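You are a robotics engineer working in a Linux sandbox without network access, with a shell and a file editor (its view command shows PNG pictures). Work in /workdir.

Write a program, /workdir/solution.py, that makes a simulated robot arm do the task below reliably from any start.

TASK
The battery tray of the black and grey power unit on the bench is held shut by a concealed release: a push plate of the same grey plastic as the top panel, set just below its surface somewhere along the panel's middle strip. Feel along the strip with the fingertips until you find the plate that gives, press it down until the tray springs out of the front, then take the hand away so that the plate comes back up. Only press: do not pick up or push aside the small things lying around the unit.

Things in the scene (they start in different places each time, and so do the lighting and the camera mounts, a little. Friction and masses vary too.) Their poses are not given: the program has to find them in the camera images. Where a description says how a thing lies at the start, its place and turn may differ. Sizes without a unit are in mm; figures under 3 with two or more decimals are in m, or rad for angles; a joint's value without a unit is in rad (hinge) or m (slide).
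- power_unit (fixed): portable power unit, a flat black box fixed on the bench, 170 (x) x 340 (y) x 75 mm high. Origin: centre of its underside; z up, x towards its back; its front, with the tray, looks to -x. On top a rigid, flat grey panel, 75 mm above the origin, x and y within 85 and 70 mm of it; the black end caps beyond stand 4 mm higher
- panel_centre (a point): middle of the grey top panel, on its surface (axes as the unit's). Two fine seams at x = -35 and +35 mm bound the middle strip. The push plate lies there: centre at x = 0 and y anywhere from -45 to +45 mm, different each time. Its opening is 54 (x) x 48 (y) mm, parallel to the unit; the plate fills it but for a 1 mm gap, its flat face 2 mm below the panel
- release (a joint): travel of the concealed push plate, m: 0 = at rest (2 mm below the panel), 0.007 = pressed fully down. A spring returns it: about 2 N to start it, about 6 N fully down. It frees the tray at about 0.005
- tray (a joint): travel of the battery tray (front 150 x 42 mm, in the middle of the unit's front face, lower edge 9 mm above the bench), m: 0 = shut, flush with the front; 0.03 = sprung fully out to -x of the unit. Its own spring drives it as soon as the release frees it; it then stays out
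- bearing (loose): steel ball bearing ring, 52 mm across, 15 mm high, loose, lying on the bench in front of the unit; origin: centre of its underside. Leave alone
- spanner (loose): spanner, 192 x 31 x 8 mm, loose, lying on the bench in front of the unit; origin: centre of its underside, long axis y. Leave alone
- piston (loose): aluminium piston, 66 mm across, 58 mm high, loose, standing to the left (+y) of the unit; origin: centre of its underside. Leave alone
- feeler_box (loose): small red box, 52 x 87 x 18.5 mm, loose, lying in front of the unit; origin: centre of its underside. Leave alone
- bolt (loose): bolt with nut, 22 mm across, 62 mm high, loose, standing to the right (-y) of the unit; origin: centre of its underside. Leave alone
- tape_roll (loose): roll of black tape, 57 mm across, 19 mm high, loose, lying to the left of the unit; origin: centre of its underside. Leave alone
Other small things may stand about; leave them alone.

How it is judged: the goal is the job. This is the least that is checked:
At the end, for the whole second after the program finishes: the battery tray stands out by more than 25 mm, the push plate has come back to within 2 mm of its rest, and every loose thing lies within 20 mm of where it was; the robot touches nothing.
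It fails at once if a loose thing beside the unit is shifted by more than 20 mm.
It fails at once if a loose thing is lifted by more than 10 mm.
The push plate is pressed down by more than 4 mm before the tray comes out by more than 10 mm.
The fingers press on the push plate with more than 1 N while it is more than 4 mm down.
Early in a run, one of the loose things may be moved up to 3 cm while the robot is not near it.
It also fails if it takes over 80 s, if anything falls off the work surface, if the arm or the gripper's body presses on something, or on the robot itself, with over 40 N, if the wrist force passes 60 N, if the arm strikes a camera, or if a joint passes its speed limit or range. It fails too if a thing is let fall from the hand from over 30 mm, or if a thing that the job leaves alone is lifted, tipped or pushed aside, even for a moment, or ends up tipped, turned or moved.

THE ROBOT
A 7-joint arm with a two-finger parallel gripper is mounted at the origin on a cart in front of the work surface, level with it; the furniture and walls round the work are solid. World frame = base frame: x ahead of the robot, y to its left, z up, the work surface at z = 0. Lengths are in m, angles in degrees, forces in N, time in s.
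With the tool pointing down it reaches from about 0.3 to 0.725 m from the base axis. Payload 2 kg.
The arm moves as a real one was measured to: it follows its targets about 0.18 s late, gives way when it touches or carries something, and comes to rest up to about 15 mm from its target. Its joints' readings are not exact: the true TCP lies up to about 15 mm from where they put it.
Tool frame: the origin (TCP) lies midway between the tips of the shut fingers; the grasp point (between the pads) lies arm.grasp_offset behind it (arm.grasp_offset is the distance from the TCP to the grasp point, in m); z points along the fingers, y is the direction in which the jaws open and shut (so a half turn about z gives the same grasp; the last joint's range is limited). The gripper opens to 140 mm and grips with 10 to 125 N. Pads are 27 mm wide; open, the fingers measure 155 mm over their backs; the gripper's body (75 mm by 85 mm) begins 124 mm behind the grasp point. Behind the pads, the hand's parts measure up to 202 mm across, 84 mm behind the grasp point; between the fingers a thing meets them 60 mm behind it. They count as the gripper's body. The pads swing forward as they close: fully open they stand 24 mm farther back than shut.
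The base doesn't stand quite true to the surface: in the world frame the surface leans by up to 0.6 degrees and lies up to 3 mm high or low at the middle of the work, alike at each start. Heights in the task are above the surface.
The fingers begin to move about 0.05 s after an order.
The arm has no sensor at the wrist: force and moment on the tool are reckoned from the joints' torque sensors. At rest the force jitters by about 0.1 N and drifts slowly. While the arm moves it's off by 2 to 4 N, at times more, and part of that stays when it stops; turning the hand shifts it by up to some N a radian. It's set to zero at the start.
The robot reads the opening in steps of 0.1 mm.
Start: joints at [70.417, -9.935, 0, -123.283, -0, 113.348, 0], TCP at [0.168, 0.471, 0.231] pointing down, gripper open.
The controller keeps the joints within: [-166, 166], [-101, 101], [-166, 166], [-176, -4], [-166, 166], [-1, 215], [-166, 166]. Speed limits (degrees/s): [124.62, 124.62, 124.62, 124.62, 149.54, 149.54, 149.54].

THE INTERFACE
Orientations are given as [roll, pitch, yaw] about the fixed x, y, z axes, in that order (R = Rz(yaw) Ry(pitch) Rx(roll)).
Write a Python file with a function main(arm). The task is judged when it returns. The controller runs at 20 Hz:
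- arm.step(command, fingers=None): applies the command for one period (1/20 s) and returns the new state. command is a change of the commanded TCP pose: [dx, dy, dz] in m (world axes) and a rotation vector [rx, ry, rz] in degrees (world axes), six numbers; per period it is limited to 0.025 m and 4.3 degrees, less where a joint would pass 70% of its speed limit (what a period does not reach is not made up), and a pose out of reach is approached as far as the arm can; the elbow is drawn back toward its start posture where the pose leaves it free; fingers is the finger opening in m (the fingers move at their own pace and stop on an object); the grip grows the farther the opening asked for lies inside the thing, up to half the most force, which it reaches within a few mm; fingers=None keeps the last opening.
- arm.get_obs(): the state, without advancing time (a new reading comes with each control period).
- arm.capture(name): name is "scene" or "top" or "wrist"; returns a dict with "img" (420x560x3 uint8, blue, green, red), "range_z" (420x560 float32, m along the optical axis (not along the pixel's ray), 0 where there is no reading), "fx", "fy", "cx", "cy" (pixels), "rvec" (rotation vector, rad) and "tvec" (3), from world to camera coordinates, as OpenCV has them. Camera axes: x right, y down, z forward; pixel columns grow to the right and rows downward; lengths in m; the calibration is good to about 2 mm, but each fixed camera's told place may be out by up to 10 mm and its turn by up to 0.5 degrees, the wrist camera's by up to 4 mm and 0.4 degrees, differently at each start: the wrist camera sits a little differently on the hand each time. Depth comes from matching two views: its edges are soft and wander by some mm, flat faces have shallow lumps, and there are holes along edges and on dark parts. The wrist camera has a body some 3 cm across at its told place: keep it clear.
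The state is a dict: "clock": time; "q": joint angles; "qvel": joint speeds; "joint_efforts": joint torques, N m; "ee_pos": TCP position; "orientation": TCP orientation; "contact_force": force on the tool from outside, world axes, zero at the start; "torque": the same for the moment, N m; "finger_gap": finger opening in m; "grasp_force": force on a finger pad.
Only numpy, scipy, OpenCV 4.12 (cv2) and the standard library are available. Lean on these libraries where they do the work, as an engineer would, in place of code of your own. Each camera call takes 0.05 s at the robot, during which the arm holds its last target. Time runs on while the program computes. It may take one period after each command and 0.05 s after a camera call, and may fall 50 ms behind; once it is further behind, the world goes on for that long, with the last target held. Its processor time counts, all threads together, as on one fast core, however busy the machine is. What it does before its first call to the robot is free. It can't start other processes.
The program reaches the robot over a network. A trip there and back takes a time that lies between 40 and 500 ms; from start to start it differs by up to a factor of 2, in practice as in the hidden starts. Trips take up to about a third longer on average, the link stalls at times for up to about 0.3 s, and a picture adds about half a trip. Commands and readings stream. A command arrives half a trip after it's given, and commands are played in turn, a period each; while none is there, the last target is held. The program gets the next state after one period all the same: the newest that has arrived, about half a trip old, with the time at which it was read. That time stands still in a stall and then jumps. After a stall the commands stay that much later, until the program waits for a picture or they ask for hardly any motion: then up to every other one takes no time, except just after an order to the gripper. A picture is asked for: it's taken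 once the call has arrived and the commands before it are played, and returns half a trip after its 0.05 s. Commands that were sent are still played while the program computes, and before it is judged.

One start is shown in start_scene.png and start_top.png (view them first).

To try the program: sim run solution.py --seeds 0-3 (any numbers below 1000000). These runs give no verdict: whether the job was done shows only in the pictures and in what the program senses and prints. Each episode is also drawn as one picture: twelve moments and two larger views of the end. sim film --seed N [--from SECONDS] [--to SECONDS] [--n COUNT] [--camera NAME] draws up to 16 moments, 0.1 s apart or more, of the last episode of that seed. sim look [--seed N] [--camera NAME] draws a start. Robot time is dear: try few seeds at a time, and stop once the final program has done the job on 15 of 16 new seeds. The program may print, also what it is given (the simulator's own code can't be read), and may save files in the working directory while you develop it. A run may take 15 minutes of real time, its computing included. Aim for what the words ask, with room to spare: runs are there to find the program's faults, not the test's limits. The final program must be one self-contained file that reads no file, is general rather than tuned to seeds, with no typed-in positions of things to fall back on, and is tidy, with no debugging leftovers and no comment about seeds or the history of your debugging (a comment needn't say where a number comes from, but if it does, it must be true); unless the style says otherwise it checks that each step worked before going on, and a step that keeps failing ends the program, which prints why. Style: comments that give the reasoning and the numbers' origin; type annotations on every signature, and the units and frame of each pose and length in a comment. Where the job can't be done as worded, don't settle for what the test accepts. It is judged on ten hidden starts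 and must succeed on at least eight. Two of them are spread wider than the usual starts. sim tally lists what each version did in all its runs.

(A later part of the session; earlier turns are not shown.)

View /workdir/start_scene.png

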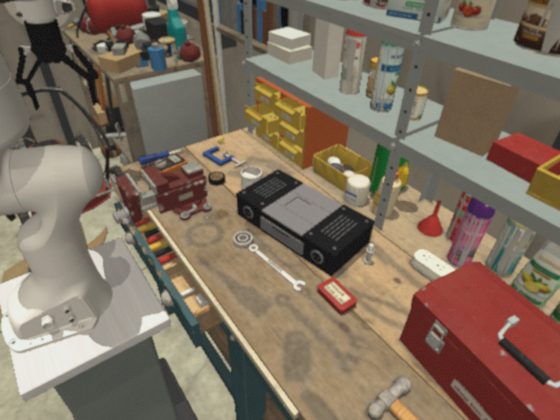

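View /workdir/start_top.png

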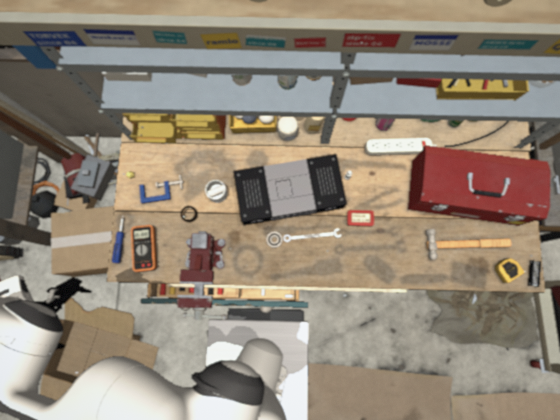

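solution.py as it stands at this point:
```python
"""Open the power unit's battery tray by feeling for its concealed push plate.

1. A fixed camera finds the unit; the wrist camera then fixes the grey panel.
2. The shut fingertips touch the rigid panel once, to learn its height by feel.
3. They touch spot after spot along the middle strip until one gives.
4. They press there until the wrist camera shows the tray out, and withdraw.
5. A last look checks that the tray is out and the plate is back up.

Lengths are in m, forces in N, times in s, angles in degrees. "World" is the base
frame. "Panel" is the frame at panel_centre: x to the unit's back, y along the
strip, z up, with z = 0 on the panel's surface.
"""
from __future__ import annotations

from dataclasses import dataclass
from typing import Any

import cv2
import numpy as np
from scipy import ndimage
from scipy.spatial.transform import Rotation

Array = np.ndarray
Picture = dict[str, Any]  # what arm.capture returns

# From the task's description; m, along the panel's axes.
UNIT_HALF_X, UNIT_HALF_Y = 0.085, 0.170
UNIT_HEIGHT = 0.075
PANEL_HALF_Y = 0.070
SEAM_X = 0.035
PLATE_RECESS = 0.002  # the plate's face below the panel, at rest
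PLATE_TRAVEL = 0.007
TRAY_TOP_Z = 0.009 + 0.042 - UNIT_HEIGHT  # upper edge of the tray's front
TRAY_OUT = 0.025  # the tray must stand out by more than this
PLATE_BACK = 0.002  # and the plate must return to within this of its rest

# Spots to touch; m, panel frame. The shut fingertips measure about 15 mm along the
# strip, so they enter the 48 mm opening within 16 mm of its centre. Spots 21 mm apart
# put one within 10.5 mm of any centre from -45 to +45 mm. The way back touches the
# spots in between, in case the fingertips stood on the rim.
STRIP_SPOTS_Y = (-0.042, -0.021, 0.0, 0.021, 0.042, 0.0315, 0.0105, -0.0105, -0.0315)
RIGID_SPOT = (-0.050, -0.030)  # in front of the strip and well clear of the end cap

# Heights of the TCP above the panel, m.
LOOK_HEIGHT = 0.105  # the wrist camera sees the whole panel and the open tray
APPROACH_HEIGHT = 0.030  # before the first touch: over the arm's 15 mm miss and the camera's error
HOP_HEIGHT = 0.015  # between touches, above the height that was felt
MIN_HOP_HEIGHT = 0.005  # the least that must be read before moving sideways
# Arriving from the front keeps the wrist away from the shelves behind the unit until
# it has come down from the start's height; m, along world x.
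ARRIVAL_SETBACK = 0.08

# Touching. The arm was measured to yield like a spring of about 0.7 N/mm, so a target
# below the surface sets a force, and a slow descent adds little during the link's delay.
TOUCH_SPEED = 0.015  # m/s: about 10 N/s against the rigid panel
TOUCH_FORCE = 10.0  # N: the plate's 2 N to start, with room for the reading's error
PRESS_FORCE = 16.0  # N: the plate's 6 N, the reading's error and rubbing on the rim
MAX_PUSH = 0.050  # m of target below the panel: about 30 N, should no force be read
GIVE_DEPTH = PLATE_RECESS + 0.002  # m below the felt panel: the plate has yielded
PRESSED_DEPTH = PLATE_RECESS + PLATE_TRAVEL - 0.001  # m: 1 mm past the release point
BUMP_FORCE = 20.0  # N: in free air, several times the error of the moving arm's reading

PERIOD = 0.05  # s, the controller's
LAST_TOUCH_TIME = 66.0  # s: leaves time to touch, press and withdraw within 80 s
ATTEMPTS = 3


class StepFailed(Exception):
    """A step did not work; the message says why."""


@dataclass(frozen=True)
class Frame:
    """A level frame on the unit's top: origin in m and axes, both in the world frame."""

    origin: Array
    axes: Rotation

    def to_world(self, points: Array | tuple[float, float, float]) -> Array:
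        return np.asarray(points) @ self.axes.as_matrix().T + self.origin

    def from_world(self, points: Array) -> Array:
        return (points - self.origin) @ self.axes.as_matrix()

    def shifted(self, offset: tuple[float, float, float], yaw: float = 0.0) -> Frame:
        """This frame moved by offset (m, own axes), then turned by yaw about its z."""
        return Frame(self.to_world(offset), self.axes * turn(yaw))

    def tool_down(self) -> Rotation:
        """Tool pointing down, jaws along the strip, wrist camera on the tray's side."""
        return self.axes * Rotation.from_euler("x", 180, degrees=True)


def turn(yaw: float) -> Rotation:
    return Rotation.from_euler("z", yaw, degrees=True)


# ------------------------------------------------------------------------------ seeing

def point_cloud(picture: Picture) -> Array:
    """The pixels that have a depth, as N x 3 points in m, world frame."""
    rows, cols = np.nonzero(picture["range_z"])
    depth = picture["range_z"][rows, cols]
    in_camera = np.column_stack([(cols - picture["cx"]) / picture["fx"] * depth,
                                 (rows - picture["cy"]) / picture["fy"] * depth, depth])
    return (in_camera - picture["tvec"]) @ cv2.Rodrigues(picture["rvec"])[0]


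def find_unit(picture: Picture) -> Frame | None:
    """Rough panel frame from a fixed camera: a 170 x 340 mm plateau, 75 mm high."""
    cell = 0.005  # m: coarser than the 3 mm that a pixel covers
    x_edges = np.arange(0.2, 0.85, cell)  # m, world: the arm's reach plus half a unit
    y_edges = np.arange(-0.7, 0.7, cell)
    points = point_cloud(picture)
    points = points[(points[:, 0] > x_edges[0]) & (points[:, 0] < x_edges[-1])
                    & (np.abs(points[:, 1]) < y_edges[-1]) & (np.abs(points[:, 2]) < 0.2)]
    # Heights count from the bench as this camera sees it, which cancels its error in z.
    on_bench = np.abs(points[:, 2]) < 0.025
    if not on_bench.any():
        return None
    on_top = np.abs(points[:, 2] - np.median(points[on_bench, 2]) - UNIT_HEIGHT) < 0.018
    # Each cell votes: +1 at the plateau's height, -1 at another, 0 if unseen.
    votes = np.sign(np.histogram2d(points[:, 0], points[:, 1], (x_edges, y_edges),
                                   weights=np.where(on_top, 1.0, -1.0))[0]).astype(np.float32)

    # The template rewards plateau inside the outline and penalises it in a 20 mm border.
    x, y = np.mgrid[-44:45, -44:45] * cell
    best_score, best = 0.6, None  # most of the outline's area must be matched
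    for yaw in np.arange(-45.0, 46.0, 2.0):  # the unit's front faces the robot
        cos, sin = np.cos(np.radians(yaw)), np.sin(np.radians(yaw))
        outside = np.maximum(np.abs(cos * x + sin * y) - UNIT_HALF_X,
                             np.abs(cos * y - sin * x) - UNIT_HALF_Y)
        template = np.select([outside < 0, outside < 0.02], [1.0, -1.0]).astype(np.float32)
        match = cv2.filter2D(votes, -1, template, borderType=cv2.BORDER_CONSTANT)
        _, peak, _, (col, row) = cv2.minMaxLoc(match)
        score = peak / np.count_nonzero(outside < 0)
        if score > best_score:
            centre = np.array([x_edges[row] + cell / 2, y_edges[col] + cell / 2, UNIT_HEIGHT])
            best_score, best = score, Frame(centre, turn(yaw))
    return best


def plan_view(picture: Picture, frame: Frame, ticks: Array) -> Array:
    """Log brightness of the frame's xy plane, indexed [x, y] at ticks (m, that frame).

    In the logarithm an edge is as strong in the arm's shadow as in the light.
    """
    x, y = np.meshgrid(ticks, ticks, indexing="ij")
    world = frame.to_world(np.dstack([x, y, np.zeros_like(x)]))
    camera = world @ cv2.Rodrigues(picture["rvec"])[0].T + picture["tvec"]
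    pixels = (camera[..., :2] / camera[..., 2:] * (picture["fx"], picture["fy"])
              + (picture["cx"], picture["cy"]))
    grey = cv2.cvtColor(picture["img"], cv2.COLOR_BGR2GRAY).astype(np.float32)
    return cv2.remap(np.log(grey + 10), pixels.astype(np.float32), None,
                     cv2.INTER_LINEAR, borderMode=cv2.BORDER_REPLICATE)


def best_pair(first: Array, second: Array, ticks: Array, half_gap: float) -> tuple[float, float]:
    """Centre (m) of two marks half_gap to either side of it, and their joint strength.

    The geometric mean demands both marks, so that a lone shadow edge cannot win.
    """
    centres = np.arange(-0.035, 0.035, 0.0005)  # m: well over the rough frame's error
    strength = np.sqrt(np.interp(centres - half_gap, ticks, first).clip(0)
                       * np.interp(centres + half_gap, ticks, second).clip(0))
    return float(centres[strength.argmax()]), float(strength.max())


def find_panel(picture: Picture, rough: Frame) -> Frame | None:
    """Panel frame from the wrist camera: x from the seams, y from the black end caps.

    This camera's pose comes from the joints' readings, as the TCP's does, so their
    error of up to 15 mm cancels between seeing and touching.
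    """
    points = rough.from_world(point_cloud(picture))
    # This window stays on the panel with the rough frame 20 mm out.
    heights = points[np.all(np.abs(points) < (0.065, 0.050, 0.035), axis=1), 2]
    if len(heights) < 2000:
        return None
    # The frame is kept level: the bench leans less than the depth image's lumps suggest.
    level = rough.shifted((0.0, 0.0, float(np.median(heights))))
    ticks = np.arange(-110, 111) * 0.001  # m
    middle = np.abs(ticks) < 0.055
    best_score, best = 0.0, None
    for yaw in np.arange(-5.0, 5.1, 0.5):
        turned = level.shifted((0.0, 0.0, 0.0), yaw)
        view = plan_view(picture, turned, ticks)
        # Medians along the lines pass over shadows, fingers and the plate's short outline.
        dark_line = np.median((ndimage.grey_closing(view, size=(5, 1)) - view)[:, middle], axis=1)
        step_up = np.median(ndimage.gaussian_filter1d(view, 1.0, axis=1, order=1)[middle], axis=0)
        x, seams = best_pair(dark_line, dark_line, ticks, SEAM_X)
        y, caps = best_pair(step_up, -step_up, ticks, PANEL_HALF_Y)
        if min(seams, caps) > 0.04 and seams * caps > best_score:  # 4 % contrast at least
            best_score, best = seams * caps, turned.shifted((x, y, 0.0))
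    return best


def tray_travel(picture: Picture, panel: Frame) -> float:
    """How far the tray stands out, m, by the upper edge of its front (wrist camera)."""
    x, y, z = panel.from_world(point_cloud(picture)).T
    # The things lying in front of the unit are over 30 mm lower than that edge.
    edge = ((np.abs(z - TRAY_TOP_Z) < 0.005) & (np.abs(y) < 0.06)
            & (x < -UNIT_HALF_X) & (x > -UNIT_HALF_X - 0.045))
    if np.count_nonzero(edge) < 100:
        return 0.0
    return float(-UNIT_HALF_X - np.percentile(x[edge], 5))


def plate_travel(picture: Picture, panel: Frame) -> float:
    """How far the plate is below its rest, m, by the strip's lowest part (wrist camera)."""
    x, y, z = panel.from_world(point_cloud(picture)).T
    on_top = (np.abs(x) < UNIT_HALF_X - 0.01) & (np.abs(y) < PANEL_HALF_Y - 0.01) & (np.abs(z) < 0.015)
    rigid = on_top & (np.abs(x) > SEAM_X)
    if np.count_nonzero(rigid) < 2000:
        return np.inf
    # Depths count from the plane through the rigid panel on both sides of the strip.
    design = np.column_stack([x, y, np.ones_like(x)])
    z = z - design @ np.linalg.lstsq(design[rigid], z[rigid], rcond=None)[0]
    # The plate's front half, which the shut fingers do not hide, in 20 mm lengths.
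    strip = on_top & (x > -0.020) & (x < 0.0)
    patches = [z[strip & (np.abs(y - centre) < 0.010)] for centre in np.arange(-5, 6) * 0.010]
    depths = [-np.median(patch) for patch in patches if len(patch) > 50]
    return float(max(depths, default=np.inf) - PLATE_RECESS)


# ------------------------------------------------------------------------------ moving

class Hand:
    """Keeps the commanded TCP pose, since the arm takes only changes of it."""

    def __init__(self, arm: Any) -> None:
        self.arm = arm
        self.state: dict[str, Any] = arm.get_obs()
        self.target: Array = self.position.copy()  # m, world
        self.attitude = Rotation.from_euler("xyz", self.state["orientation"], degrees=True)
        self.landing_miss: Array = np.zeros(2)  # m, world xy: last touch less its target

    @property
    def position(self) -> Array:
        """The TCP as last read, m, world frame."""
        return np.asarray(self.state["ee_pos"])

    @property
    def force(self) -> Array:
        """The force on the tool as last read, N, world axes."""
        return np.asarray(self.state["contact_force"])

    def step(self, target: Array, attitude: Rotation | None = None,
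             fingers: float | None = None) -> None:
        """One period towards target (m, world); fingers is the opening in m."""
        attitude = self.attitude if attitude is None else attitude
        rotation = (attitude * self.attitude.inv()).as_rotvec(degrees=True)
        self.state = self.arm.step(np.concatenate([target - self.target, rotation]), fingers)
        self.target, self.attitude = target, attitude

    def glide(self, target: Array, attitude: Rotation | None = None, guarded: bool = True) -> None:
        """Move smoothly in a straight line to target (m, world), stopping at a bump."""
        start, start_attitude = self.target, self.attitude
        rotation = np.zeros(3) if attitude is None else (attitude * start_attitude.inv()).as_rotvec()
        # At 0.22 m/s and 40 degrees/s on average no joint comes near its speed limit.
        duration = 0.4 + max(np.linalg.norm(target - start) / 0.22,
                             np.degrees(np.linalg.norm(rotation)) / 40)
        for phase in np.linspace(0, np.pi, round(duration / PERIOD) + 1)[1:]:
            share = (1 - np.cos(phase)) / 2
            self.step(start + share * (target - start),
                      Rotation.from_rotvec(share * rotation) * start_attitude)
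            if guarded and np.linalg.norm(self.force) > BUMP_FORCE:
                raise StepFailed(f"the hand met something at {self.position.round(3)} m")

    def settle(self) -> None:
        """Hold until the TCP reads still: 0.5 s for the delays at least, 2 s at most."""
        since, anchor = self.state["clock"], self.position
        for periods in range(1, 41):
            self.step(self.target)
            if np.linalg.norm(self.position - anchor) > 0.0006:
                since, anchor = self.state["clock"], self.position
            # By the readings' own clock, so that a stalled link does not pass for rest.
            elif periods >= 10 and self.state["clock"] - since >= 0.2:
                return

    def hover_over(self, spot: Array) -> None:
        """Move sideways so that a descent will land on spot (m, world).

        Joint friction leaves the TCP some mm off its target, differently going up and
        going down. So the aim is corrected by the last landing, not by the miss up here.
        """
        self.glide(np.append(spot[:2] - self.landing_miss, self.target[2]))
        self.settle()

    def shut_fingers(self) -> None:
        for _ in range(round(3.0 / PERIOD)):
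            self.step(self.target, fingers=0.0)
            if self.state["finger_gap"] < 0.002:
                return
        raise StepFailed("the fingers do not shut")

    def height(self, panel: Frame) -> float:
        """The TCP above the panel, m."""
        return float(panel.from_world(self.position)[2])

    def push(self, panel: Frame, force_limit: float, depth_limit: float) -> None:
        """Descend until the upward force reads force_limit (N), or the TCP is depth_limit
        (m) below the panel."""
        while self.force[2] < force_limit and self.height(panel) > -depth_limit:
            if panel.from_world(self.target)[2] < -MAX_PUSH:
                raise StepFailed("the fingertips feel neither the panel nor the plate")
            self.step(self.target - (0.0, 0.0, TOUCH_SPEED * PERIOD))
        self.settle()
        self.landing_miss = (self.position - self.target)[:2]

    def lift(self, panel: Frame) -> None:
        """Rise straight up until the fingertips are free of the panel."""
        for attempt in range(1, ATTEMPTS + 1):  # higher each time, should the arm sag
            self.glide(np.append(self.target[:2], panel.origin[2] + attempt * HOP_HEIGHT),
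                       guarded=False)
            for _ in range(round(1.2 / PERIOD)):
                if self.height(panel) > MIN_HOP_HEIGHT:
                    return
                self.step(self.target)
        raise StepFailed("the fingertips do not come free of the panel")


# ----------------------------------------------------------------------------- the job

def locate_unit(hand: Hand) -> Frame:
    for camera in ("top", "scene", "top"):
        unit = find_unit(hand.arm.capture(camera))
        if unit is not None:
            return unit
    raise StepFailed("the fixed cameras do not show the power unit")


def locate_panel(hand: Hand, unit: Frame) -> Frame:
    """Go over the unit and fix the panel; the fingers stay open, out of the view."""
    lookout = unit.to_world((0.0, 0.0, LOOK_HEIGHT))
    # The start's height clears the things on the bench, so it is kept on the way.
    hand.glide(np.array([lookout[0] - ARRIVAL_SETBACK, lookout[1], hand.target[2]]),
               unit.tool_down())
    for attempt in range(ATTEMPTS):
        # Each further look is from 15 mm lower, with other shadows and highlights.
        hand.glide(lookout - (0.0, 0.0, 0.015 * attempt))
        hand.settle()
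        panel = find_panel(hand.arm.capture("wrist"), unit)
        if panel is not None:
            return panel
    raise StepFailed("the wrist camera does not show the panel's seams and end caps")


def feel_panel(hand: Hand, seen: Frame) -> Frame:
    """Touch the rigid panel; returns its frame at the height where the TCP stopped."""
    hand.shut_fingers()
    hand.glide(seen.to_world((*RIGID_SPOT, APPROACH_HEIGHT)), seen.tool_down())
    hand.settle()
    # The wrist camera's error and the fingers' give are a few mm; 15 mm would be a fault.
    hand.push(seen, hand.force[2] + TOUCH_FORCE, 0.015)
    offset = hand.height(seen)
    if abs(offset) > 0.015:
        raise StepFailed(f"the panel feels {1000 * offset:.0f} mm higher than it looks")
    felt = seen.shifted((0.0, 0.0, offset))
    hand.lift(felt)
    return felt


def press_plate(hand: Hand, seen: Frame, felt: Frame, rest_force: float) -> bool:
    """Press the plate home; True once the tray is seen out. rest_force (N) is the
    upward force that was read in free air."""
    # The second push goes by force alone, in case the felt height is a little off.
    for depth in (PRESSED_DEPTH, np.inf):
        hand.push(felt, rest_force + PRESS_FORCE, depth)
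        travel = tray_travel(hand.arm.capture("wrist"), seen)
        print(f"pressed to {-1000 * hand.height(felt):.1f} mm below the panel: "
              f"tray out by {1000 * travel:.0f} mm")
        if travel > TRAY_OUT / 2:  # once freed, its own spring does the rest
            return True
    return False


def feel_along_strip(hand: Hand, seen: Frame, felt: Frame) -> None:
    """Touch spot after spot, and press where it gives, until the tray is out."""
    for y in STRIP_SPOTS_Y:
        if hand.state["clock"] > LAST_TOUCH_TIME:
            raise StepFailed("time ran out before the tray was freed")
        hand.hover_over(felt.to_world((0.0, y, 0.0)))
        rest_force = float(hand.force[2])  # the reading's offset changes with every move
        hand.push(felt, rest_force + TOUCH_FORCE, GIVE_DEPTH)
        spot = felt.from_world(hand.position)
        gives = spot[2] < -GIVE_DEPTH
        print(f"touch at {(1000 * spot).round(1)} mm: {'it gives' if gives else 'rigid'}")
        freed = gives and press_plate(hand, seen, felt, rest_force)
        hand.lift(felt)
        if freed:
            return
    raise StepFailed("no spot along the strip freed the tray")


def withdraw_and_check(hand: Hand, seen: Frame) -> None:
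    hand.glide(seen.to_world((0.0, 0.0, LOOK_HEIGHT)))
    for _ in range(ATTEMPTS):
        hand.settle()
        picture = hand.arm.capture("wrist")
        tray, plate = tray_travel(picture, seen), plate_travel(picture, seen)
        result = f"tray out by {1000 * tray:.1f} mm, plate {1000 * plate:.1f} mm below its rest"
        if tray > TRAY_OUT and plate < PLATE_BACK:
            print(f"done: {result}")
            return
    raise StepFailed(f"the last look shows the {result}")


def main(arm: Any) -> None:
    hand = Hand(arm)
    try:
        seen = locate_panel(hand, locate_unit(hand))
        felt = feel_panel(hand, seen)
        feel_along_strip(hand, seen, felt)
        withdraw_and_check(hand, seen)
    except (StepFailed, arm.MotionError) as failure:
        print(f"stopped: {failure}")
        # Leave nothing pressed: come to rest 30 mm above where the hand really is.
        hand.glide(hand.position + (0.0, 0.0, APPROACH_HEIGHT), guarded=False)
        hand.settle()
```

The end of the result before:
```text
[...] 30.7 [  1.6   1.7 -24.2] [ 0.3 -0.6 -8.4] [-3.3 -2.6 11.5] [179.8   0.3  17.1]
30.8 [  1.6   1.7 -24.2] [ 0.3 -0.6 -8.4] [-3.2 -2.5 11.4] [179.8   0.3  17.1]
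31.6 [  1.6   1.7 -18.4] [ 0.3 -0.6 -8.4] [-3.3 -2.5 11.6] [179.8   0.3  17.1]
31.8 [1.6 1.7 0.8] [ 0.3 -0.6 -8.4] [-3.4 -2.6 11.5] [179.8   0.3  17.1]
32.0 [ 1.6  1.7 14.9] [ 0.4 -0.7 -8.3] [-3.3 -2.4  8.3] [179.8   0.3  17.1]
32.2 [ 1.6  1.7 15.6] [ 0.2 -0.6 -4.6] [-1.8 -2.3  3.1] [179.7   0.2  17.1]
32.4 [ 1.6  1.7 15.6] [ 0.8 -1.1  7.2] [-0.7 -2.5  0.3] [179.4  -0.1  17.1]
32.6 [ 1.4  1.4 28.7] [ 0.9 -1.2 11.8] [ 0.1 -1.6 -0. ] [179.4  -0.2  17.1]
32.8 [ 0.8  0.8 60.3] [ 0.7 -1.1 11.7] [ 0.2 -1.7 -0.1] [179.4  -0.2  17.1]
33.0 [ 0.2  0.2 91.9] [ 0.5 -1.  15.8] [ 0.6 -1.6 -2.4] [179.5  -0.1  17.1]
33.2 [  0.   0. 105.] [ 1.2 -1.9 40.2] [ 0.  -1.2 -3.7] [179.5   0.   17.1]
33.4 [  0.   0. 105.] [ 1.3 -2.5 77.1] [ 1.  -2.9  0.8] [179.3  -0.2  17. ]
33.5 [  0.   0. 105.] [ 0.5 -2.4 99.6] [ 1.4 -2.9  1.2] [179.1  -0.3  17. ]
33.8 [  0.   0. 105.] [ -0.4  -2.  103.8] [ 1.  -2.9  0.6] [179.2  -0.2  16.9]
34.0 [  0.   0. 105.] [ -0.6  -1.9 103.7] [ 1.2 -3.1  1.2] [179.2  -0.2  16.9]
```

```bash
cd /workdir; python3 - <<'E'
s=open('solution.py').read()
def R(a,b):
    global s
    assert s.count(a)==1,a
    s=s.replace(a,b)
R('''        Joint friction leaves the TCP some mm off its target, differently going up and
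        going down. So the aim is corrected by the last landing, not by the miss up here.
        """
        self.glide(np.append(spot[:2] - self.landing_miss, self.target[2]))
''','''        Joint friction leaves the TCP short of its target, so the target goes that much
        too far and comes back. The miss that remains changes during the descent, so it
        is taken from the earlier landings and not from the reading up here.
        """
        aim = np.append(spot[:2] - self.landing_miss, self.target[2])
        way = aim - self.target
        self.glide(aim + FRICTION_LAG * way / max(np.linalg.norm(way), FRICTION_LAG))
        self.glide(aim)
''')
R('''PERIOD = 0.05 ''','''FRICTION_LAG = 0.006  # m: how far the TCP was measured to stop short after a sideways hop
PERIOD = 0.05 ''')
R('''        self.landing_miss = (self.position - self.target)[:2]
''','''        # Averaged with the earlier ones, because a part of each miss does not recur.
        self.landing_miss = (self.landing_miss + (self.position - self.target)[:2]) / 2
''')
R("# m, world xy: last touch less its target","# m, world xy: TCP less target at a touch")
open('solution.py','w').write(s)
E
sim run solution.py --seeds 6-8
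```

```text
seed 6: ran (36.57 s, 0.14 s of it while the program computed)
  peaks (forces smoothed over 0.04 s; joint_speed as a share of its limit): {'wrist_N': 16.57, 'joint_speed': 0.25}
  printed:
    touch at [ -3.3 -40.4   0.2] mm: rigid
    touch at [  2.2 -20.9   0.2] mm: rigid
    touch at [ 1.4 -0.4 -9. ] mm: it gives
    pressed to 9.0 mm below the panel: tray out by 31 mm
    done: tray out by 30.6 mm, plate 0.6 mm below its rest
seed 7: ran (50.35 s, 0.16 s of it while the program computed)
  peaks (forces smoothed over 0.04 s; joint_speed as a share of its limit): {'wrist_N': 19.17, 'joint_speed': 0.27}
  printed:
    touch at [ -3.4 -42.8   0.4] mm: rigid
    touch at [  1.2 -21.6   0.3] mm: rigid
    touch at [ 0.6 -0.7  0.1] mm: rigid
    touch at [ 0.4 20.3 -0.3] mm: rigid
    touch at [ 0.6 41.6 -9. ] mm: it gives
    pressed to 9.1 mm below the panel: tray out by 30 mm
    done: tray out by 30.2 mm, plate 0.3 mm below its rest
seed 8: ran (45.73 s, 0.17 s of it while the program computed)
  peaks (forces smoothed over 0.04 s; joint_speed as a share of its limit): {'wrist_N': 19.98, 'joint_speed': 0.26}
  printed:
    touch at [ -2.2 -38.2   0.5] mm: rigid
    touch at [  2.5 -19.    0.4] mm: rigid
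    touch at [1.  0.9 0.2] mm: rigid
    touch at [ 0.7 21.1 -8.8] mm: it gives
    pressed to 8.8 mm below the panel: tray out by 30 mm
    done: tray out by 29.6 mm, plate 0.4 mm below its rest
seed 6 drawn, picture: /workdir/pics/film_23_6.png
seed 7 drawn, picture: /workdir/pics/film_23_7.png
seed 8 drawn, picture: /workdir/pics/film_23_8.png
3 run
```

```bash
cd /workdir; sed -i 's/LAST_TOUCH_TIME = 66.0/LAST_TOUCH_TIME = 64.0/; s/except (StepFailed, arm.MotionError) as/except StepFailed as/' solution.py; sed -n 25,65p solution.py; sed -n '/^def find_panel/,$p' solution.py; awk 'length>100' solution.py
```

View /workdir/pics/film_23_8.png

```text

# From the task's description; m, along the panel's axes.
UNIT_HALF_X, UNIT_HALF_Y = 0.085, 0.170
UNIT_HEIGHT = 0.075
PANEL_HALF_Y = 0.070
SEAM_X = 0.035
PLATE_RECESS = 0.002  # the plate's face below the panel, at rest
PLATE_TRAVEL = 0.007
TRAY_TOP_Z = 0.009 + 0.042 - UNIT_HEIGHT  # upper edge of the tray's front
TRAY_OUT = 0.025  # the tray must stand out by more than this
PLATE_BACK = 0.002  # and the plate must return to within this of its rest

# Spots to touch; m, panel frame. The shut fingertips measure about 15 mm along the
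# strip, so they enter the 48 mm opening within 16 mm of its centre. Spots 21 mm apart
# put one within 10.5 mm of any centre from -45 to +45 mm. The way back touches the
# spots in between, in case the fingertips stood on the rim.
STRIP_SPOTS_Y = (-0.042, -0.021, 0.0, 0.021, 0.042, 0.0315, 0.0105, -0.0105, -0.0315)
RIGID_SPOT = (-0.050, -0.030)  # in front of the strip and well clear of the end cap

# Heights of the TCP above the panel, m.
LOOK_HEIGHT = 0.105  # the wrist camera sees the whole panel and the open tray
APPROACH_HEIGHT = 0.030  # before the first touch: over the arm's 15 mm miss and the camera's error
HOP_HEIGHT = 0.015  # between touches, above the height that was felt
MIN_HOP_HEIGHT = 0.005  # the least that must be read before moving sideways
# Arriving from the front keeps the wrist away from the shelves behind the unit until
# it has come down from the start's height; m, along world x.
ARRIVAL_SETBACK = 0.08

# Touching. The arm was measured to yield like a spring of about 0.7 N/mm, so a target
# below the surface sets a force, and a slow descent adds little during the link's delay.
TOUCH_SPEED = 0.015  # m/s: about 10 N/s against the rigid panel
TOUCH_FORCE = 10.0  # N: the plate's 2 N to start, with room for the reading's error
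PRESS_FORCE = 16.0  # N: the plate's 6 N, the reading's error and rubbing on the rim
MAX_PUSH = 0.050  # m of target below the panel: about 30 N, should no force be read
GIVE_DEPTH = PLATE_RECESS + 0.002  # m below the felt panel: the plate has yielded
PRESSED_DEPTH = PLATE_RECESS + PLATE_TRAVEL - 0.001  # m: 1 mm past the release point
BUMP_FORCE = 20.0  # N: in free air, several times the error of the moving arm's reading

FRICTION_LAG = 0.006  # m: how far the TCP was measured to stop short after a sideways hop
PERIOD = 0.05  # s, the controller's
LAST_TOUCH_TIME = 64.0  # s: leaves time to touch, press and withdraw within 80 s
def find_panel(picture: Picture, rough: Frame) -> Frame | None:
    """Panel frame from the wrist camera: x from the seams, y from the black end caps.

    This camera's pose comes from the joints' readings, as the TCP's does, so their
    error of up to 15 mm cancels between seeing and touching.
    """
    points = rough.from_world(point_cloud(picture))
    # This window stays on the panel with the rough frame 20 mm out.
    heights = points[np.all(np.abs(points) < (0.065, 0.050, 0.035), axis=1), 2]
    if len(heights) < 2000:
        return None
    # The frame is kept level: the bench leans less than the depth image's lumps suggest.
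    level = rough.shifted((0.0, 0.0, float(np.median(heights))))
    ticks = np.arange(-110, 111) * 0.001  # m
    middle = np.abs(ticks) < 0.055
    best_score, best = 0.0, None
    for yaw in np.arange(-5.0, 5.1, 0.5):
        turned = level.shifted((0.0, 0.0, 0.0), yaw)
        view = plan_view(picture, turned, ticks)
        # Medians along the lines pass over shadows, fingers and the plate's short outline.
        dark_line = np.median((ndimage.grey_closing(view, size=(5, 1)) - view)[:, middle], axis=1)
        step_up = np.median(ndimage.gaussian_filter1d(view, 1.0, axis=1, order=1)[middle], axis=0)
        x, seams = best_pair(dark_line, dark_line, ticks, SEAM_X)
        y, caps = best_pair(step_up, -step_up, ticks, PANEL_HALF_Y)
        if min(seams, caps) > 0.04 and seams * caps > best_score:  # 4 % contrast at least
            best_score, best = seams * caps, turned.shifted((x, y, 0.0))
    return best


def tray_travel(picture: Picture, panel: Frame) -> float:
    """How far the tray stands out, m, by the upper edge of its front (wrist camera)."""
    x, y, z = panel.from_world(point_cloud(picture)).T
    # The things lying in front of the unit are over 30 mm lower than that edge.
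    edge = ((np.abs(z - TRAY_TOP_Z) < 0.005) & (np.abs(y) < 0.06)
            & (x < -UNIT_HALF_X) & (x > -UNIT_HALF_X - 0.045))
    if np.count_nonzero(edge) < 100:
        return 0.0
    return float(-UNIT_HALF_X - np.percentile(x[edge], 5))


def plate_travel(picture: Picture, panel: Frame) -> float:
    """How far the plate is below its rest, m, by the strip's lowest part (wrist camera)."""
    x, y, z = panel.from_world(point_cloud(picture)).T
    on_top = (np.abs(x) < UNIT_HALF_X - 0.01) & (np.abs(y) < PANEL_HALF_Y - 0.01) & (np.abs(z) < 0.015)
    rigid = on_top & (np.abs(x) > SEAM_X)
    if np.count_nonzero(rigid) < 2000:
        return np.inf
    # Depths count from the plane through the rigid panel on both sides of the strip.
    design = np.column_stack([x, y, np.ones_like(x)])
    z = z - design @ np.linalg.lstsq(design[rigid], z[rigid], rcond=None)[0]
    # The plate's front half, which the shut fingers do not hide, in 20 mm lengths.
    strip = on_top & (x > -0.020) & (x < 0.0)
    patches = [z[strip & (np.abs(y - centre) < 0.010)] for centre in np.arange(-5, 6) * 0.010]
    depths = [-np.median(patch) for patch in patches if len(patch) > 50]
    return float(max(depths, default=np.inf) - PLATE_RECESS)


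# ------------------------------------------------------------------------------ moving

class Hand:
    """Keeps the commanded TCP pose, since the arm takes only changes of it."""

    def __init__(self, arm: Any) -> None:
        self.arm = arm
        self.state: dict[str, Any] = arm.get_obs()
        self.target: Array = self.position.copy()  # m, world
        self.attitude = Rotation.from_euler("xyz", self.state["orientation"], degrees=True)
        self.landing_miss: Array = np.zeros(2)  # m, world xy: TCP less target at a touch

    @property
    def position(self) -> Array:
        """The TCP as last read, m, world frame."""
        return np.asarray(self.state["ee_pos"])

    @property
    def force(self) -> Array:
        """The force on the tool as last read, N, world axes."""
        return np.asarray(self.state["contact_force"])

    def step(self, target: Array, attitude: Rotation | None = None,
             fingers: float | None = None) -> None:
        """One period towards target (m, world); fingers is the opening in m."""
        attitude = self.attitude if attitude is None else attitude
        rotation = (attitude * self.attitude.inv()).as_rotvec(degrees=True)
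        self.state = self.arm.step(np.concatenate([target - self.target, rotation]), fingers)
        self.target, self.attitude = target, attitude

    def glide(self, target: Array, attitude: Rotation | None = None, guarded: bool = True) -> None:
        """Move smoothly in a straight line to target (m, world), stopping at a bump."""
        start, start_attitude = self.target, self.attitude
        rotation = np.zeros(3) if attitude is None else (attitude * start_attitude.inv()).as_rotvec()
        # At 0.22 m/s and 40 degrees/s on average no joint comes near its speed limit.
        duration = 0.4 + max(np.linalg.norm(target - start) / 0.22,
                             np.degrees(np.linalg.norm(rotation)) / 40)
        for phase in np.linspace(0, np.pi, round(duration / PERIOD) + 1)[1:]:
            share = (1 - np.cos(phase)) / 2
            self.step(start + share * (target - start),
                      Rotation.from_rotvec(share * rotation) * start_attitude)
            if guarded and np.linalg.norm(self.force) > BUMP_FORCE:
                raise StepFailed(f"the hand met something at {self.position.round(3)} m")

    def settle(self) -> None:
        """Hold until the TCP reads still: 0.5 s for the delays at least, 2 s at most."""
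        since, anchor = self.state["clock"], self.position
        for periods in range(1, 41):
            self.step(self.target)
            if np.linalg.norm(self.position - anchor) > 0.0006:
                since, anchor = self.state["clock"], self.position
            # By the readings' own clock, so that a stalled link does not pass for rest.
            elif periods >= 10 and self.state["clock"] - since >= 0.2:
                return

    def hover_over(self, spot: Array) -> None:
        """Move sideways so that a descent will land on spot (m, world).

        Joint friction leaves the TCP short of its target, so the target goes that much
        too far and comes back. The miss that remains changes during the descent, so it
        is taken from the earlier landings and not from the reading up here.
        """
        aim = np.append(spot[:2] - self.landing_miss, self.target[2])
        way = aim - self.target
        self.glide(aim + FRICTION_LAG * way / max(np.linalg.norm(way), FRICTION_LAG))
        self.glide(aim)
        self.settle()

    def shut_fingers(self) -> None:
        for _ in range(round(3.0 / PERIOD)):
            self.step(self.target, fingers=0.0)
            if self.state["finger_gap"] < 0.002:
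                return
        raise StepFailed("the fingers do not shut")

    def height(self, panel: Frame) -> float:
        """The TCP above the panel, m."""
        return float(panel.from_world(self.position)[2])

    def push(self, panel: Frame, force_limit: float, depth_limit: float) -> None:
        """Descend until the upward force reads force_limit (N), or the TCP is depth_limit
        (m) below the panel."""
        while self.force[2] < force_limit and self.height(panel) > -depth_limit:
            if panel.from_world(self.target)[2] < -MAX_PUSH:
                raise StepFailed("the fingertips feel neither the panel nor the plate")
            self.step(self.target - (0.0, 0.0, TOUCH_SPEED * PERIOD))
        self.settle()
        # Averaged with the earlier ones, because a part of each miss does not recur.
        self.landing_miss = (self.landing_miss + (self.position - self.target)[:2]) / 2

    def lift(self, panel: Frame) -> None:
        """Rise straight up until the fingertips are free of the panel."""
        for attempt in range(1, ATTEMPTS + 1):  # higher each time, should the arm sag
            self.glide(np.append(self.target[:2], panel.origin[2] + attempt * HOP_HEIGHT),
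                       guarded=False)
            for _ in range(round(1.2 / PERIOD)):
                if self.height(panel) > MIN_HOP_HEIGHT:
                    return
                self.step(self.target)
        raise StepFailed("the fingertips do not come free of the panel")


# ----------------------------------------------------------------------------- the job

def locate_unit(hand: Hand) -> Frame:
    for camera in ("top", "scene", "top"):
        unit = find_unit(hand.arm.capture(camera))
        if unit is not None:
            return unit
    raise StepFailed("the fixed cameras do not show the power unit")


def locate_panel(hand: Hand, unit: Frame) -> Frame:
    """Go over the unit and fix the panel; the fingers stay open, out of the view."""
    lookout = unit.to_world((0.0, 0.0, LOOK_HEIGHT))
    # The start's height clears the things on the bench, so it is kept on the way.
    hand.glide(np.array([lookout[0] - ARRIVAL_SETBACK, lookout[1], hand.target[2]]),
               unit.tool_down())
    for attempt in range(ATTEMPTS):
        # Each further look is from 15 mm lower, with other shadows and highlights.
        hand.glide(lookout - (0.0, 0.0, 0.015 * attempt))
        hand.settle()
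        panel = find_panel(hand.arm.capture("wrist"), unit)
        if panel is not None:
            return panel
    raise StepFailed("the wrist camera does not show the panel's seams and end caps")


def feel_panel(hand: Hand, seen: Frame) -> Frame:
    """Touch the rigid panel; returns its frame at the height where the TCP stopped."""
    hand.shut_fingers()
    hand.glide(seen.to_world((*RIGID_SPOT, APPROACH_HEIGHT)), seen.tool_down())
    hand.settle()
    # The wrist camera's error and the fingers' give are a few mm; 15 mm would be a fault.
    hand.push(seen, hand.force[2] + TOUCH_FORCE, 0.015)
    offset = hand.height(seen)
    if abs(offset) > 0.015:
        raise StepFailed(f"the panel feels {1000 * offset:.0f} mm higher than it looks")
    felt = seen.shifted((0.0, 0.0, offset))
    hand.lift(felt)
    return felt


def press_plate(hand: Hand, seen: Frame, felt: Frame, rest_force: float) -> bool:
    """Press the plate home; True once the tray is seen out. rest_force (N) is the
    upward force that was read in free air."""
    # The second push goes by force alone, in case the felt height is a little off.
    for depth in (PRESSED_DEPTH, np.inf):
        hand.push(felt, rest_force + PRESS_FORCE, depth)
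        travel = tray_travel(hand.arm.capture("wrist"), seen)
        print(f"pressed to {-1000 * hand.height(felt):.1f} mm below the panel: "
              f"tray out by {1000 * travel:.0f} mm")
        if travel > TRAY_OUT / 2:  # once freed, its own spring does the rest
            return True
    return False


def feel_along_strip(hand: Hand, seen: Frame, felt: Frame) -> None:
    """Touch spot after spot, and press where it gives, until the tray is out."""
    for y in STRIP_SPOTS_Y:
        if hand.state["clock"] > LAST_TOUCH_TIME:
            raise StepFailed("time ran out before the tray was freed")
        hand.hover_over(felt.to_world((0.0, y, 0.0)))
        rest_force = float(hand.force[2])  # the reading's offset changes with every move
        hand.push(felt, rest_force + TOUCH_FORCE, GIVE_DEPTH)
        spot = felt.from_world(hand.position)
        gives = spot[2] < -GIVE_DEPTH
        print(f"touch at {(1000 * spot).round(1)} mm: {'it gives' if gives else 'rigid'}")
        freed = gives and press_plate(hand, seen, felt, rest_force)
        hand.lift(felt)
        if freed:
            return
    raise StepFailed("no spot along the strip freed the tray")


def withdraw_and_check(hand: Hand, seen: Frame) -> None:
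    hand.glide(seen.to_world((0.0, 0.0, LOOK_HEIGHT)))
    for _ in range(ATTEMPTS):
        hand.settle()
        picture = hand.arm.capture("wrist")
        tray, plate = tray_travel(picture, seen), plate_travel(picture, seen)
        result = f"tray out by {1000 * tray:.1f} mm, plate {1000 * plate:.1f} mm below its rest"
        if tray > TRAY_OUT and plate < PLATE_BACK:
            print(f"done: {result}")
            return
    raise StepFailed(f"the last look shows the {result}")


def main(arm: Any) -> None:
    hand = Hand(arm)
    try:
        seen = locate_panel(hand, locate_unit(hand))
        felt = feel_panel(hand, seen)
        feel_along_strip(hand, seen, felt)
        withdraw_and_check(hand, seen)
    except StepFailed as failure:
        print(f"stopped: {failure}")
        # Leave nothing pressed: come to rest 30 mm above where the hand really is.
        hand.glide(hand.position + (0.0, 0.0, APPROACH_HEIGHT), guarded=False)
        hand.settle()
    on_top = (np.abs(x) < UNIT_HALF_X - 0.01) & (np.abs(y) < PANEL_HALF_Y - 0.01) & (np.abs(z) < 0.015)
        rotation = np.zeros(3) if attitude is None else (attitude * start_attitude.inv()).as_rotvec()
```

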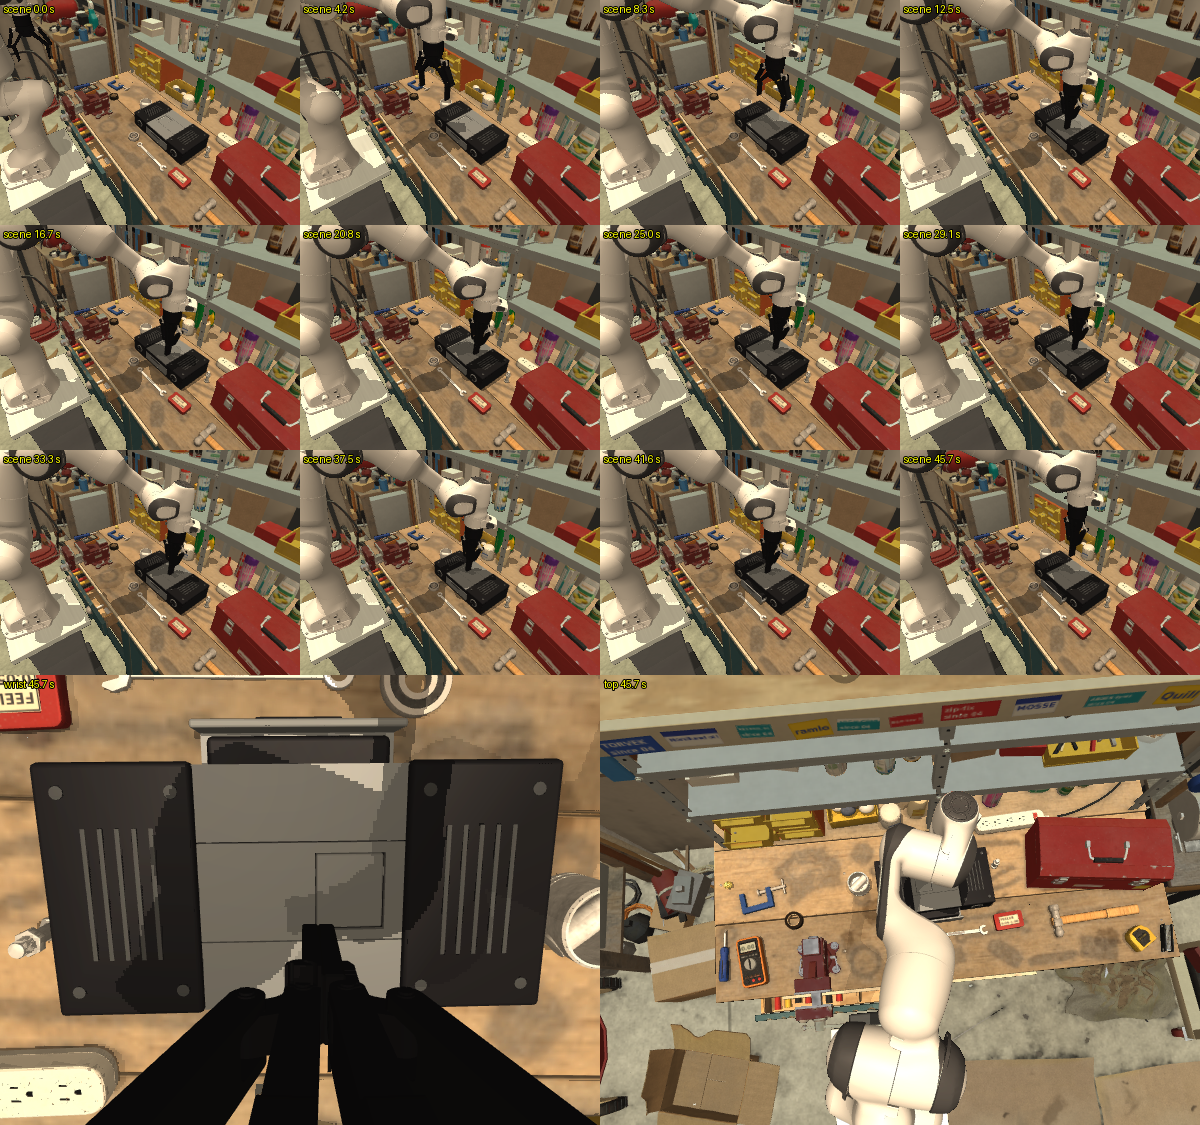

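```bash
cd /workdir; python3 - <<'E'
s=open('solution.py').read()
s=s.replace('''    on_top = (np.abs(x) < UNIT_HALF_X - 0.01) & (np.abs(y) < PANEL_HALF_Y - 0.01) & (np.abs(z) < 0.015)
''','''    on_top = ((np.abs(x) < UNIT_HALF_X - 0.01) & (np.abs(y) < PANEL_HALF_Y - 0.01)
              & (np.abs(z) < 0.015))
''')
s=s.replace('''        rotation = np.zeros(3) if attitude is None else (attitude * start_attitude.inv()).as_rotvec()
''','''        attitude = start_attitude if attitude is None else attitude
        rotation = (attitude * start_attitude.inv()).as_rotvec()
''')
s=s.replace('''        # Medians along the lines pass''','''        # The seams are thin dark lines; the caps' edges are steps between black and grey.
        # Medians along the lines pass''')
open('solution.py','w').write(s)
E
sim run solution.py --seeds 100-107
```

```text
seed 100: ran (36.17 s, 0.19 s of it while the program computed)
  peaks (forces smoothed over 0.04 s; joint_speed as a share of its limit): {'wrist_N': 13.52, 'joint_speed': 0.27}
  printed:
    touch at [ -3.3 -39.5   0.5] mm: rigid
    touch at [ -0.3 -18.4   0.4] mm: rigid
    touch at [ 1.5  0.8 -8.6] mm: it gives
    pressed to 8.6 mm below the panel: tray out by 31 mm
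    done: tray out by 28.8 mm, plate 0.5 mm below its rest
seed 101: ran (44.67 s, 0.17 s of it while the program computed)
  peaks (forces smoothed over 0.04 s; joint_speed as a share of its limit): {'wrist_N': 15.89, 'joint_speed': 0.25}
  printed:
    touch at [ -3.  -38.3   0.3] mm: rigid
    touch at [  2.5 -18.7   0.3] mm: rigid
    touch at [1.1 1.1 0.2] mm: rigid
    touch at [ 0.7 21.3 -8.8] mm: it gives
    pressed to 8.8 mm below the panel: tray out by 30 mm
    done: tray out by 28.9 mm, plate 0.3 mm below its rest
seed 102: ran (35.3 s, 0.16 s of it while the program computed)
  peaks (forces smoothed over 0.04 s; joint_speed as a share of its limit): {'wrist_N': 15.9, 'joint_speed': 0.25}
  printed:
    touch at [ -2.9 -43.4   0.4] mm: rigid
    touch at [ -1.9 -21.3   0.2] mm: rigid
    touch at [-0.2 -0.5 -8.6] mm: it gives
    pressed to 8.6 mm below the panel: tray out by 31 mm
    done: tray out by 29.2 mm, plate 0.5 mm below its rest
seed 103: ran (24.92 s, 0.2 s of it while the program computed)
  peaks (forces smoothed over 0.04 s; joint_speed as a share of its limit): {'wrist_N': 11.08, 'joint_speed': 0.26}
  printed:
    touch at [ -2.7 -43.   -8.7] mm: it gives
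    pressed to 8.8 mm below the panel: tray out by 32 mm
    done: tray out by 30.4 mm, plate 0.5 mm below its rest
seed 104: ran (23.95 s, 0.12 s of it while the program computed)
  peaks (forces smoothed over 0.04 s; joint_speed as a share of its limit): {'wrist_N': 14.94, 'joint_speed': 0.25}
  printed:
    touch at [ -2.4 -39.5  -8.5] mm: it gives
    pressed to 8.5 mm below the panel: tray out by 31 mm
    done: tray out by 29.4 mm, plate 0.3 mm below its rest
seed 105: ran (31.56 s, 0.17 s of it while the program computed)
  peaks (forces smoothed over 0.04 s; joint_speed as a share of its limit): {'wrist_N': 18.22, 'joint_speed': 0.28}
  printed:
    touch at [ -3.4 -42.7  -0. ] mm: rigid
    touch at [  1.8 -21.2  -8.7] mm: it gives
    pressed to 8.7 mm below the panel: tray out by 30 mm
    done: tray out by 29.7 mm, plate 0.5 mm below its rest
seed 106: ran (47.41 s, 0.17 s of it while the program computed)
  peaks (forces smoothed over 0.04 s; joint_speed as a share of its limit): {'wrist_N': 14.38, 'joint_speed': 0.24}
  printed:
    touch at [ -3.  -39.3   0.5] mm: rigid
    touch at [  1.8 -18.9   0.4] mm: rigid
    touch at [0.6 0.9 0.3] mm: rigid
    touch at [ 0.2 21.3  0.1] mm: rigid
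    touch at [ 0.3 42.  -8.8] mm: it gives
    pressed to 8.8 mm below the panel: tray out by 30 mm
    done: tray out by 29.1 mm, plate 0.2 mm below its rest
seed 107: ran (23.18 s, 0.21 s of it while the program computed)
  peaks (forces smoothed over 0.04 s; joint_speed as a share of its limit): {'wrist_N': 10.42, 'joint_speed': 0.27}
  printed:
    touch at [ -2.6 -42.8  -8.7] mm: it gives
    pressed to 8.7 mm below the panel: tray out by 30 mm
    done: tray out by 29.4 mm, plate 0.4 mm below its rest
seed 100 drawn, picture: /workdir/pics/film_31_100.png
seed 101 drawn, picture: /workdir/pics/film_31_101.png
seed 102 drawn, picture: /workdir/pics/film_31_102.png
seed 103 drawn, picture: /workdir/pics/film_31_103.png
seed 104 drawn, picture: /workdir/pics/film_31_104.png
seed 105 drawn, picture: /workdir/pics/film_31_105.png
seed 106 drawn, picture: /workdir/pics/film_31_106.png
seed 107 drawn, picture: /workdir/pics/film_31_107.png
8 run
```

```bash
cd /workdir; sim run solution.py --seeds 108-115; sim tally; python3 - <<'E'
import cv2,glob,numpy as np
fs=sorted(glob.glob('pics/film_*_1[01][0-9].png'),key=lambda f:f[-7:])
t=[cv2.resize(cv2.imread(f)[675:,:600],(400,300),interpolation=cv2.INTER_AREA) for f in fs]
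cv2.imwrite('dev/a.png',np.vstack([np.hstack(t[i:i+4]) for i in range(0,16,4)]))
E
```

View /workdir/dev/a.png

```text
seed 108: ran (25.5 s, 0.17 s of it while the program computed)
  peaks (forces smoothed over 0.04 s; joint_speed as a share of its limit): {'wrist_N': 15.68, 'joint_speed': 0.27}
  printed:
    touch at [ -3.  -42.6  -8.6] mm: it gives
    pressed to 8.6 mm below the panel: tray out by 31 mm
    done: tray out by 30.2 mm, plate 0.7 mm below its rest
seed 109: ran (26.37 s, 0.17 s of it while the program computed)
  peaks (forces smoothed over 0.04 s; joint_speed as a share of its limit): {'wrist_N': 18.38, 'joint_speed': 0.27}
  printed:
    touch at [ -2.4 -40.5  -8.7] mm: it gives
    pressed to 8.7 mm below the panel: tray out by 29 mm
    done: tray out by 29.5 mm, plate 0.4 mm below its rest
seed 110: ran (37.23 s, 0.17 s of it while the program computed)
  peaks (forces smoothed over 0.04 s; joint_speed as a share of its limit): {'wrist_N': 15.2, 'joint_speed': 0.26}
  printed:
    touch at [ -3.4 -39.4   0.4] mm: rigid
    touch at [  0.1 -18.1   0.4] mm: rigid
    touch at [ 1.8  0.8 -8.6] mm: it gives
    pressed to 8.6 mm below the panel: tray out by 31 mm
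    done: tray out by 29.7 mm, plate 0.6 mm below its rest
seed 111: ran (25.71 s, 0.17 s of it while the program computed)
  peaks (forces smoothed over 0.04 s; joint_speed as a share of its limit): {'wrist_N': 15.3, 'joint_speed': 0.28}
  printed:
    touch at [ -2.6 -41.   -8.7] mm: it gives
    pressed to 8.7 mm below the panel: tray out by 30 mm
    done: tray out by 30.1 mm, plate 0.6 mm below its rest
seed 112: ran (38.6 s, 0.2 s of it while the program computed)
  peaks (forces smoothed over 0.04 s; joint_speed as a share of its limit): {'wrist_N': 16.58, 'joint_speed': 0.24}
  printed:
    touch at [ -3.  -39.2   0.4] mm: rigid
    touch at [  2.  -18.5   0.3] mm: rigid
    touch at [ 1.2  1.  -8.6] mm: it gives
    pressed to 8.6 mm below the panel: tray out by 31 mm
    done: tray out by 30.0 mm, plate 0.2 mm below its rest
seed 113: ran (31.27 s, 0.2 s of it while the program computed)
  peaks (forces smoothed over 0.04 s; joint_speed as a share of its limit): {'wrist_N': 14.15, 'joint_speed': 0.24}
  printed:
    touch at [ -2.8 -39.1   0.4] mm: rigid
    touch at [  2.5 -18.7  -7.2] mm: it gives
    pressed to 8.7 mm below the panel: tray out by 30 mm
    done: tray out by 29.1 mm, plate 0.4 mm below its rest
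seed 114: ran (36.73 s, 0.18 s of it while the program computed)
  peaks (forces smoothed over 0.04 s; joint_speed as a share of its limit): {'wrist_N': 13.91, 'joint_speed': 0.24}
  printed:
    touch at [ -3.6 -39.5   0.4] mm: rigid
    touch at [  0.9 -18.1   0.4] mm: rigid
    touch at [ 1.7  1.  -8.7] mm: it gives
    pressed to 8.7 mm below the panel: tray out by 31 mm
    done: tray out by 29.6 mm, plate 0.4 mm below its rest
seed 115: ran (23.69 s, 0.17 s of it while the program computed)
  peaks (forces smoothed over 0.04 s; joint_speed as a share of its limit): {'wrist_N': 14.57, 'joint_speed': 0.26}
  printed:
    touch at [ -3.1 -42.   -8.6] mm: it gives
    pressed to 8.6 mm below the panel: tray out by 31 mm
    done: tray out by 30.8 mm, plate 0.3 mm below its rest
seed 108 drawn, picture: /workdir/pics/film_39_108.png
seed 109 drawn, picture: /workdir/pics/film_39_109.png
seed 110 drawn, picture: /workdir/pics/film_39_110.png
seed 111 drawn, picture: /workdir/pics/film_39_111.png
seed 112 drawn, picture: /workdir/pics/film_39_112.png
seed 113 drawn, picture: /workdir/pics/film_39_113.png
seed 114 drawn, picture: /workdir/pics/film_39_114.png
seed 115 drawn, picture: /workdir/pics/film_39_115.png
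8 run
version 1, dev/cap.py: 11 runs, on seeds 0-10; peak wrist force 0 N, highest fall 0 mm, largest shift of a thing to be left alone 0 mm
version 2, dev/e1.py: 1 runs, on seeds 2; peak wrist force 16 N, highest fall 0 mm, largest shift of a thing to be left alone 0 mm
version 3, solution.py: 3 runs, on seeds 0-2; peak wrist force 16 N, highest fall 0 mm, largest shift of a thing to be left alone 0 mm
version 4, solution.py: 4 runs, on seeds 3-6; peak wrist force 17 N, highest fall 0 mm, largest shift of a thing to be left alone 0 mm
version 5, dev/logged.py: 1 runs, on seeds 6; peak wrist force 15 N, highest fall 0 mm, largest shift of a thing to be left alone 0 mm
version 6, solution.py: 3 runs, on seeds 6-8; peak wrist force 20 N, highest fall 0 mm, largest shift of a thing to be left alone 0 mm
version 7, solution.py as it stands: 16 runs, on seeds 100-115; peak wrist force 18 N, highest fall 0 mm, largest shift of a thing to be left alone 0 mm
```

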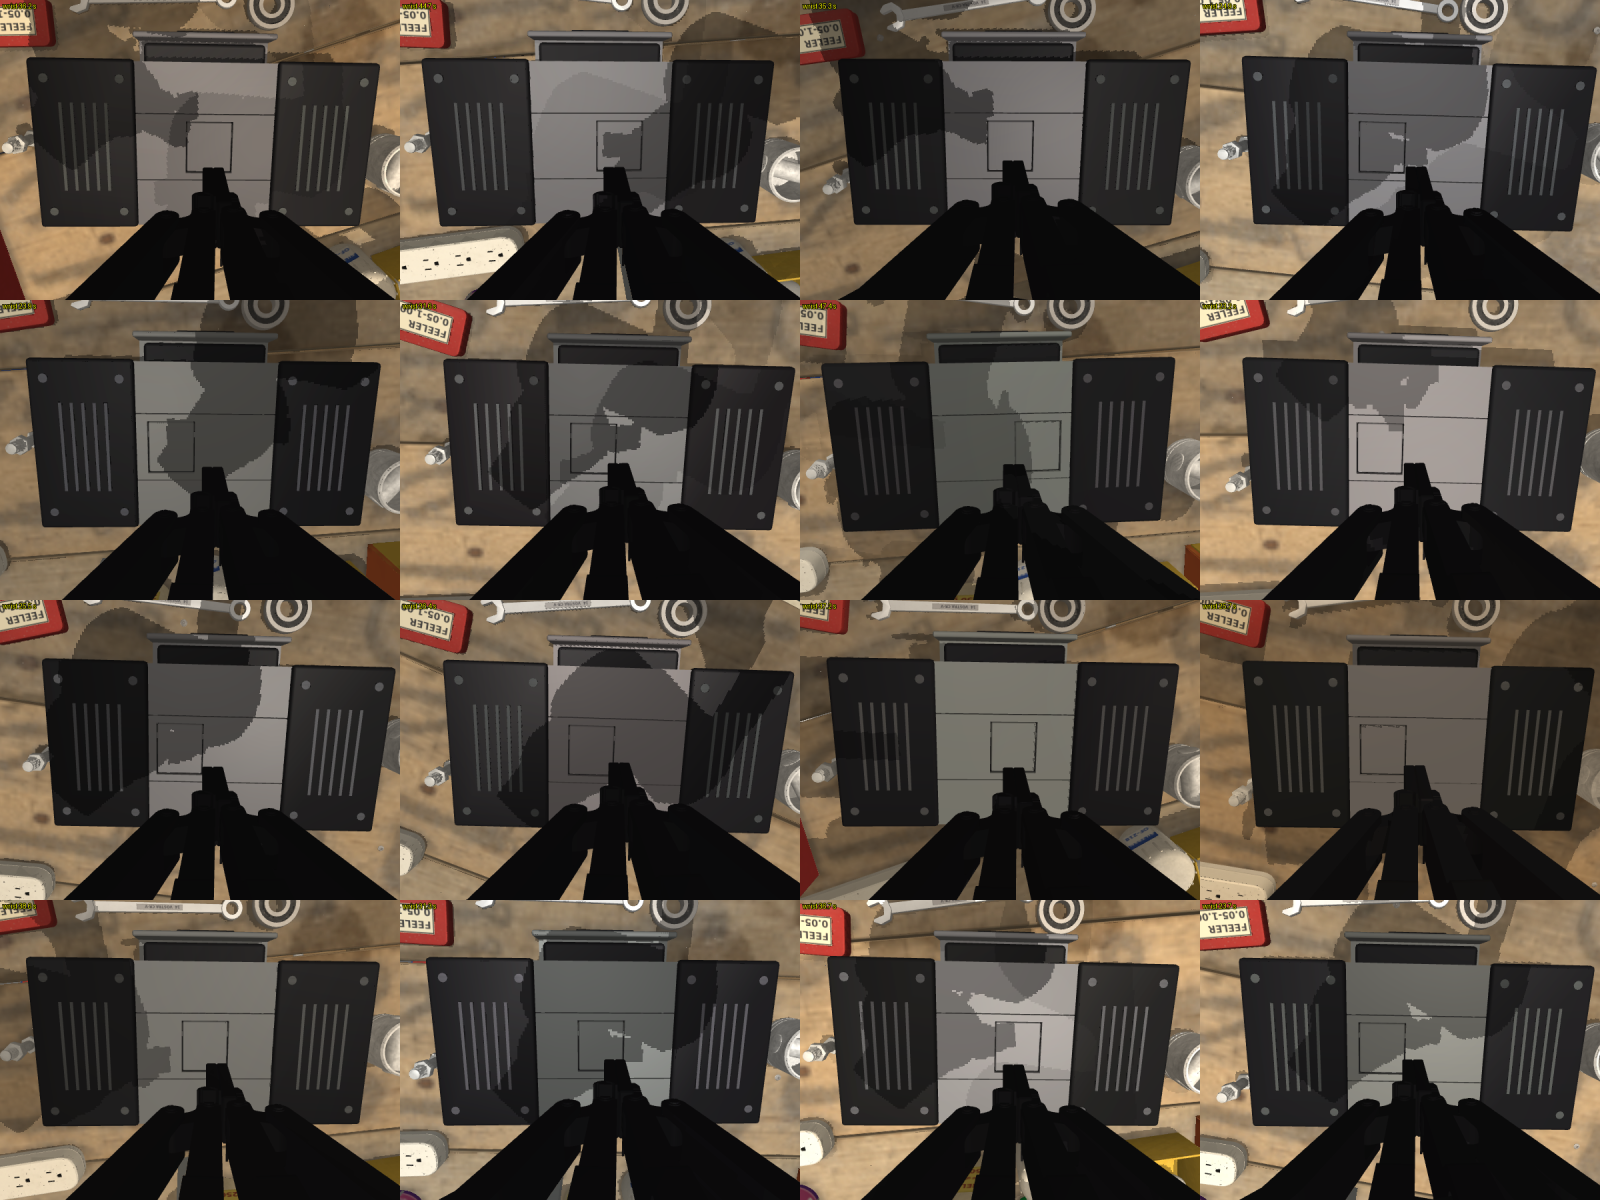

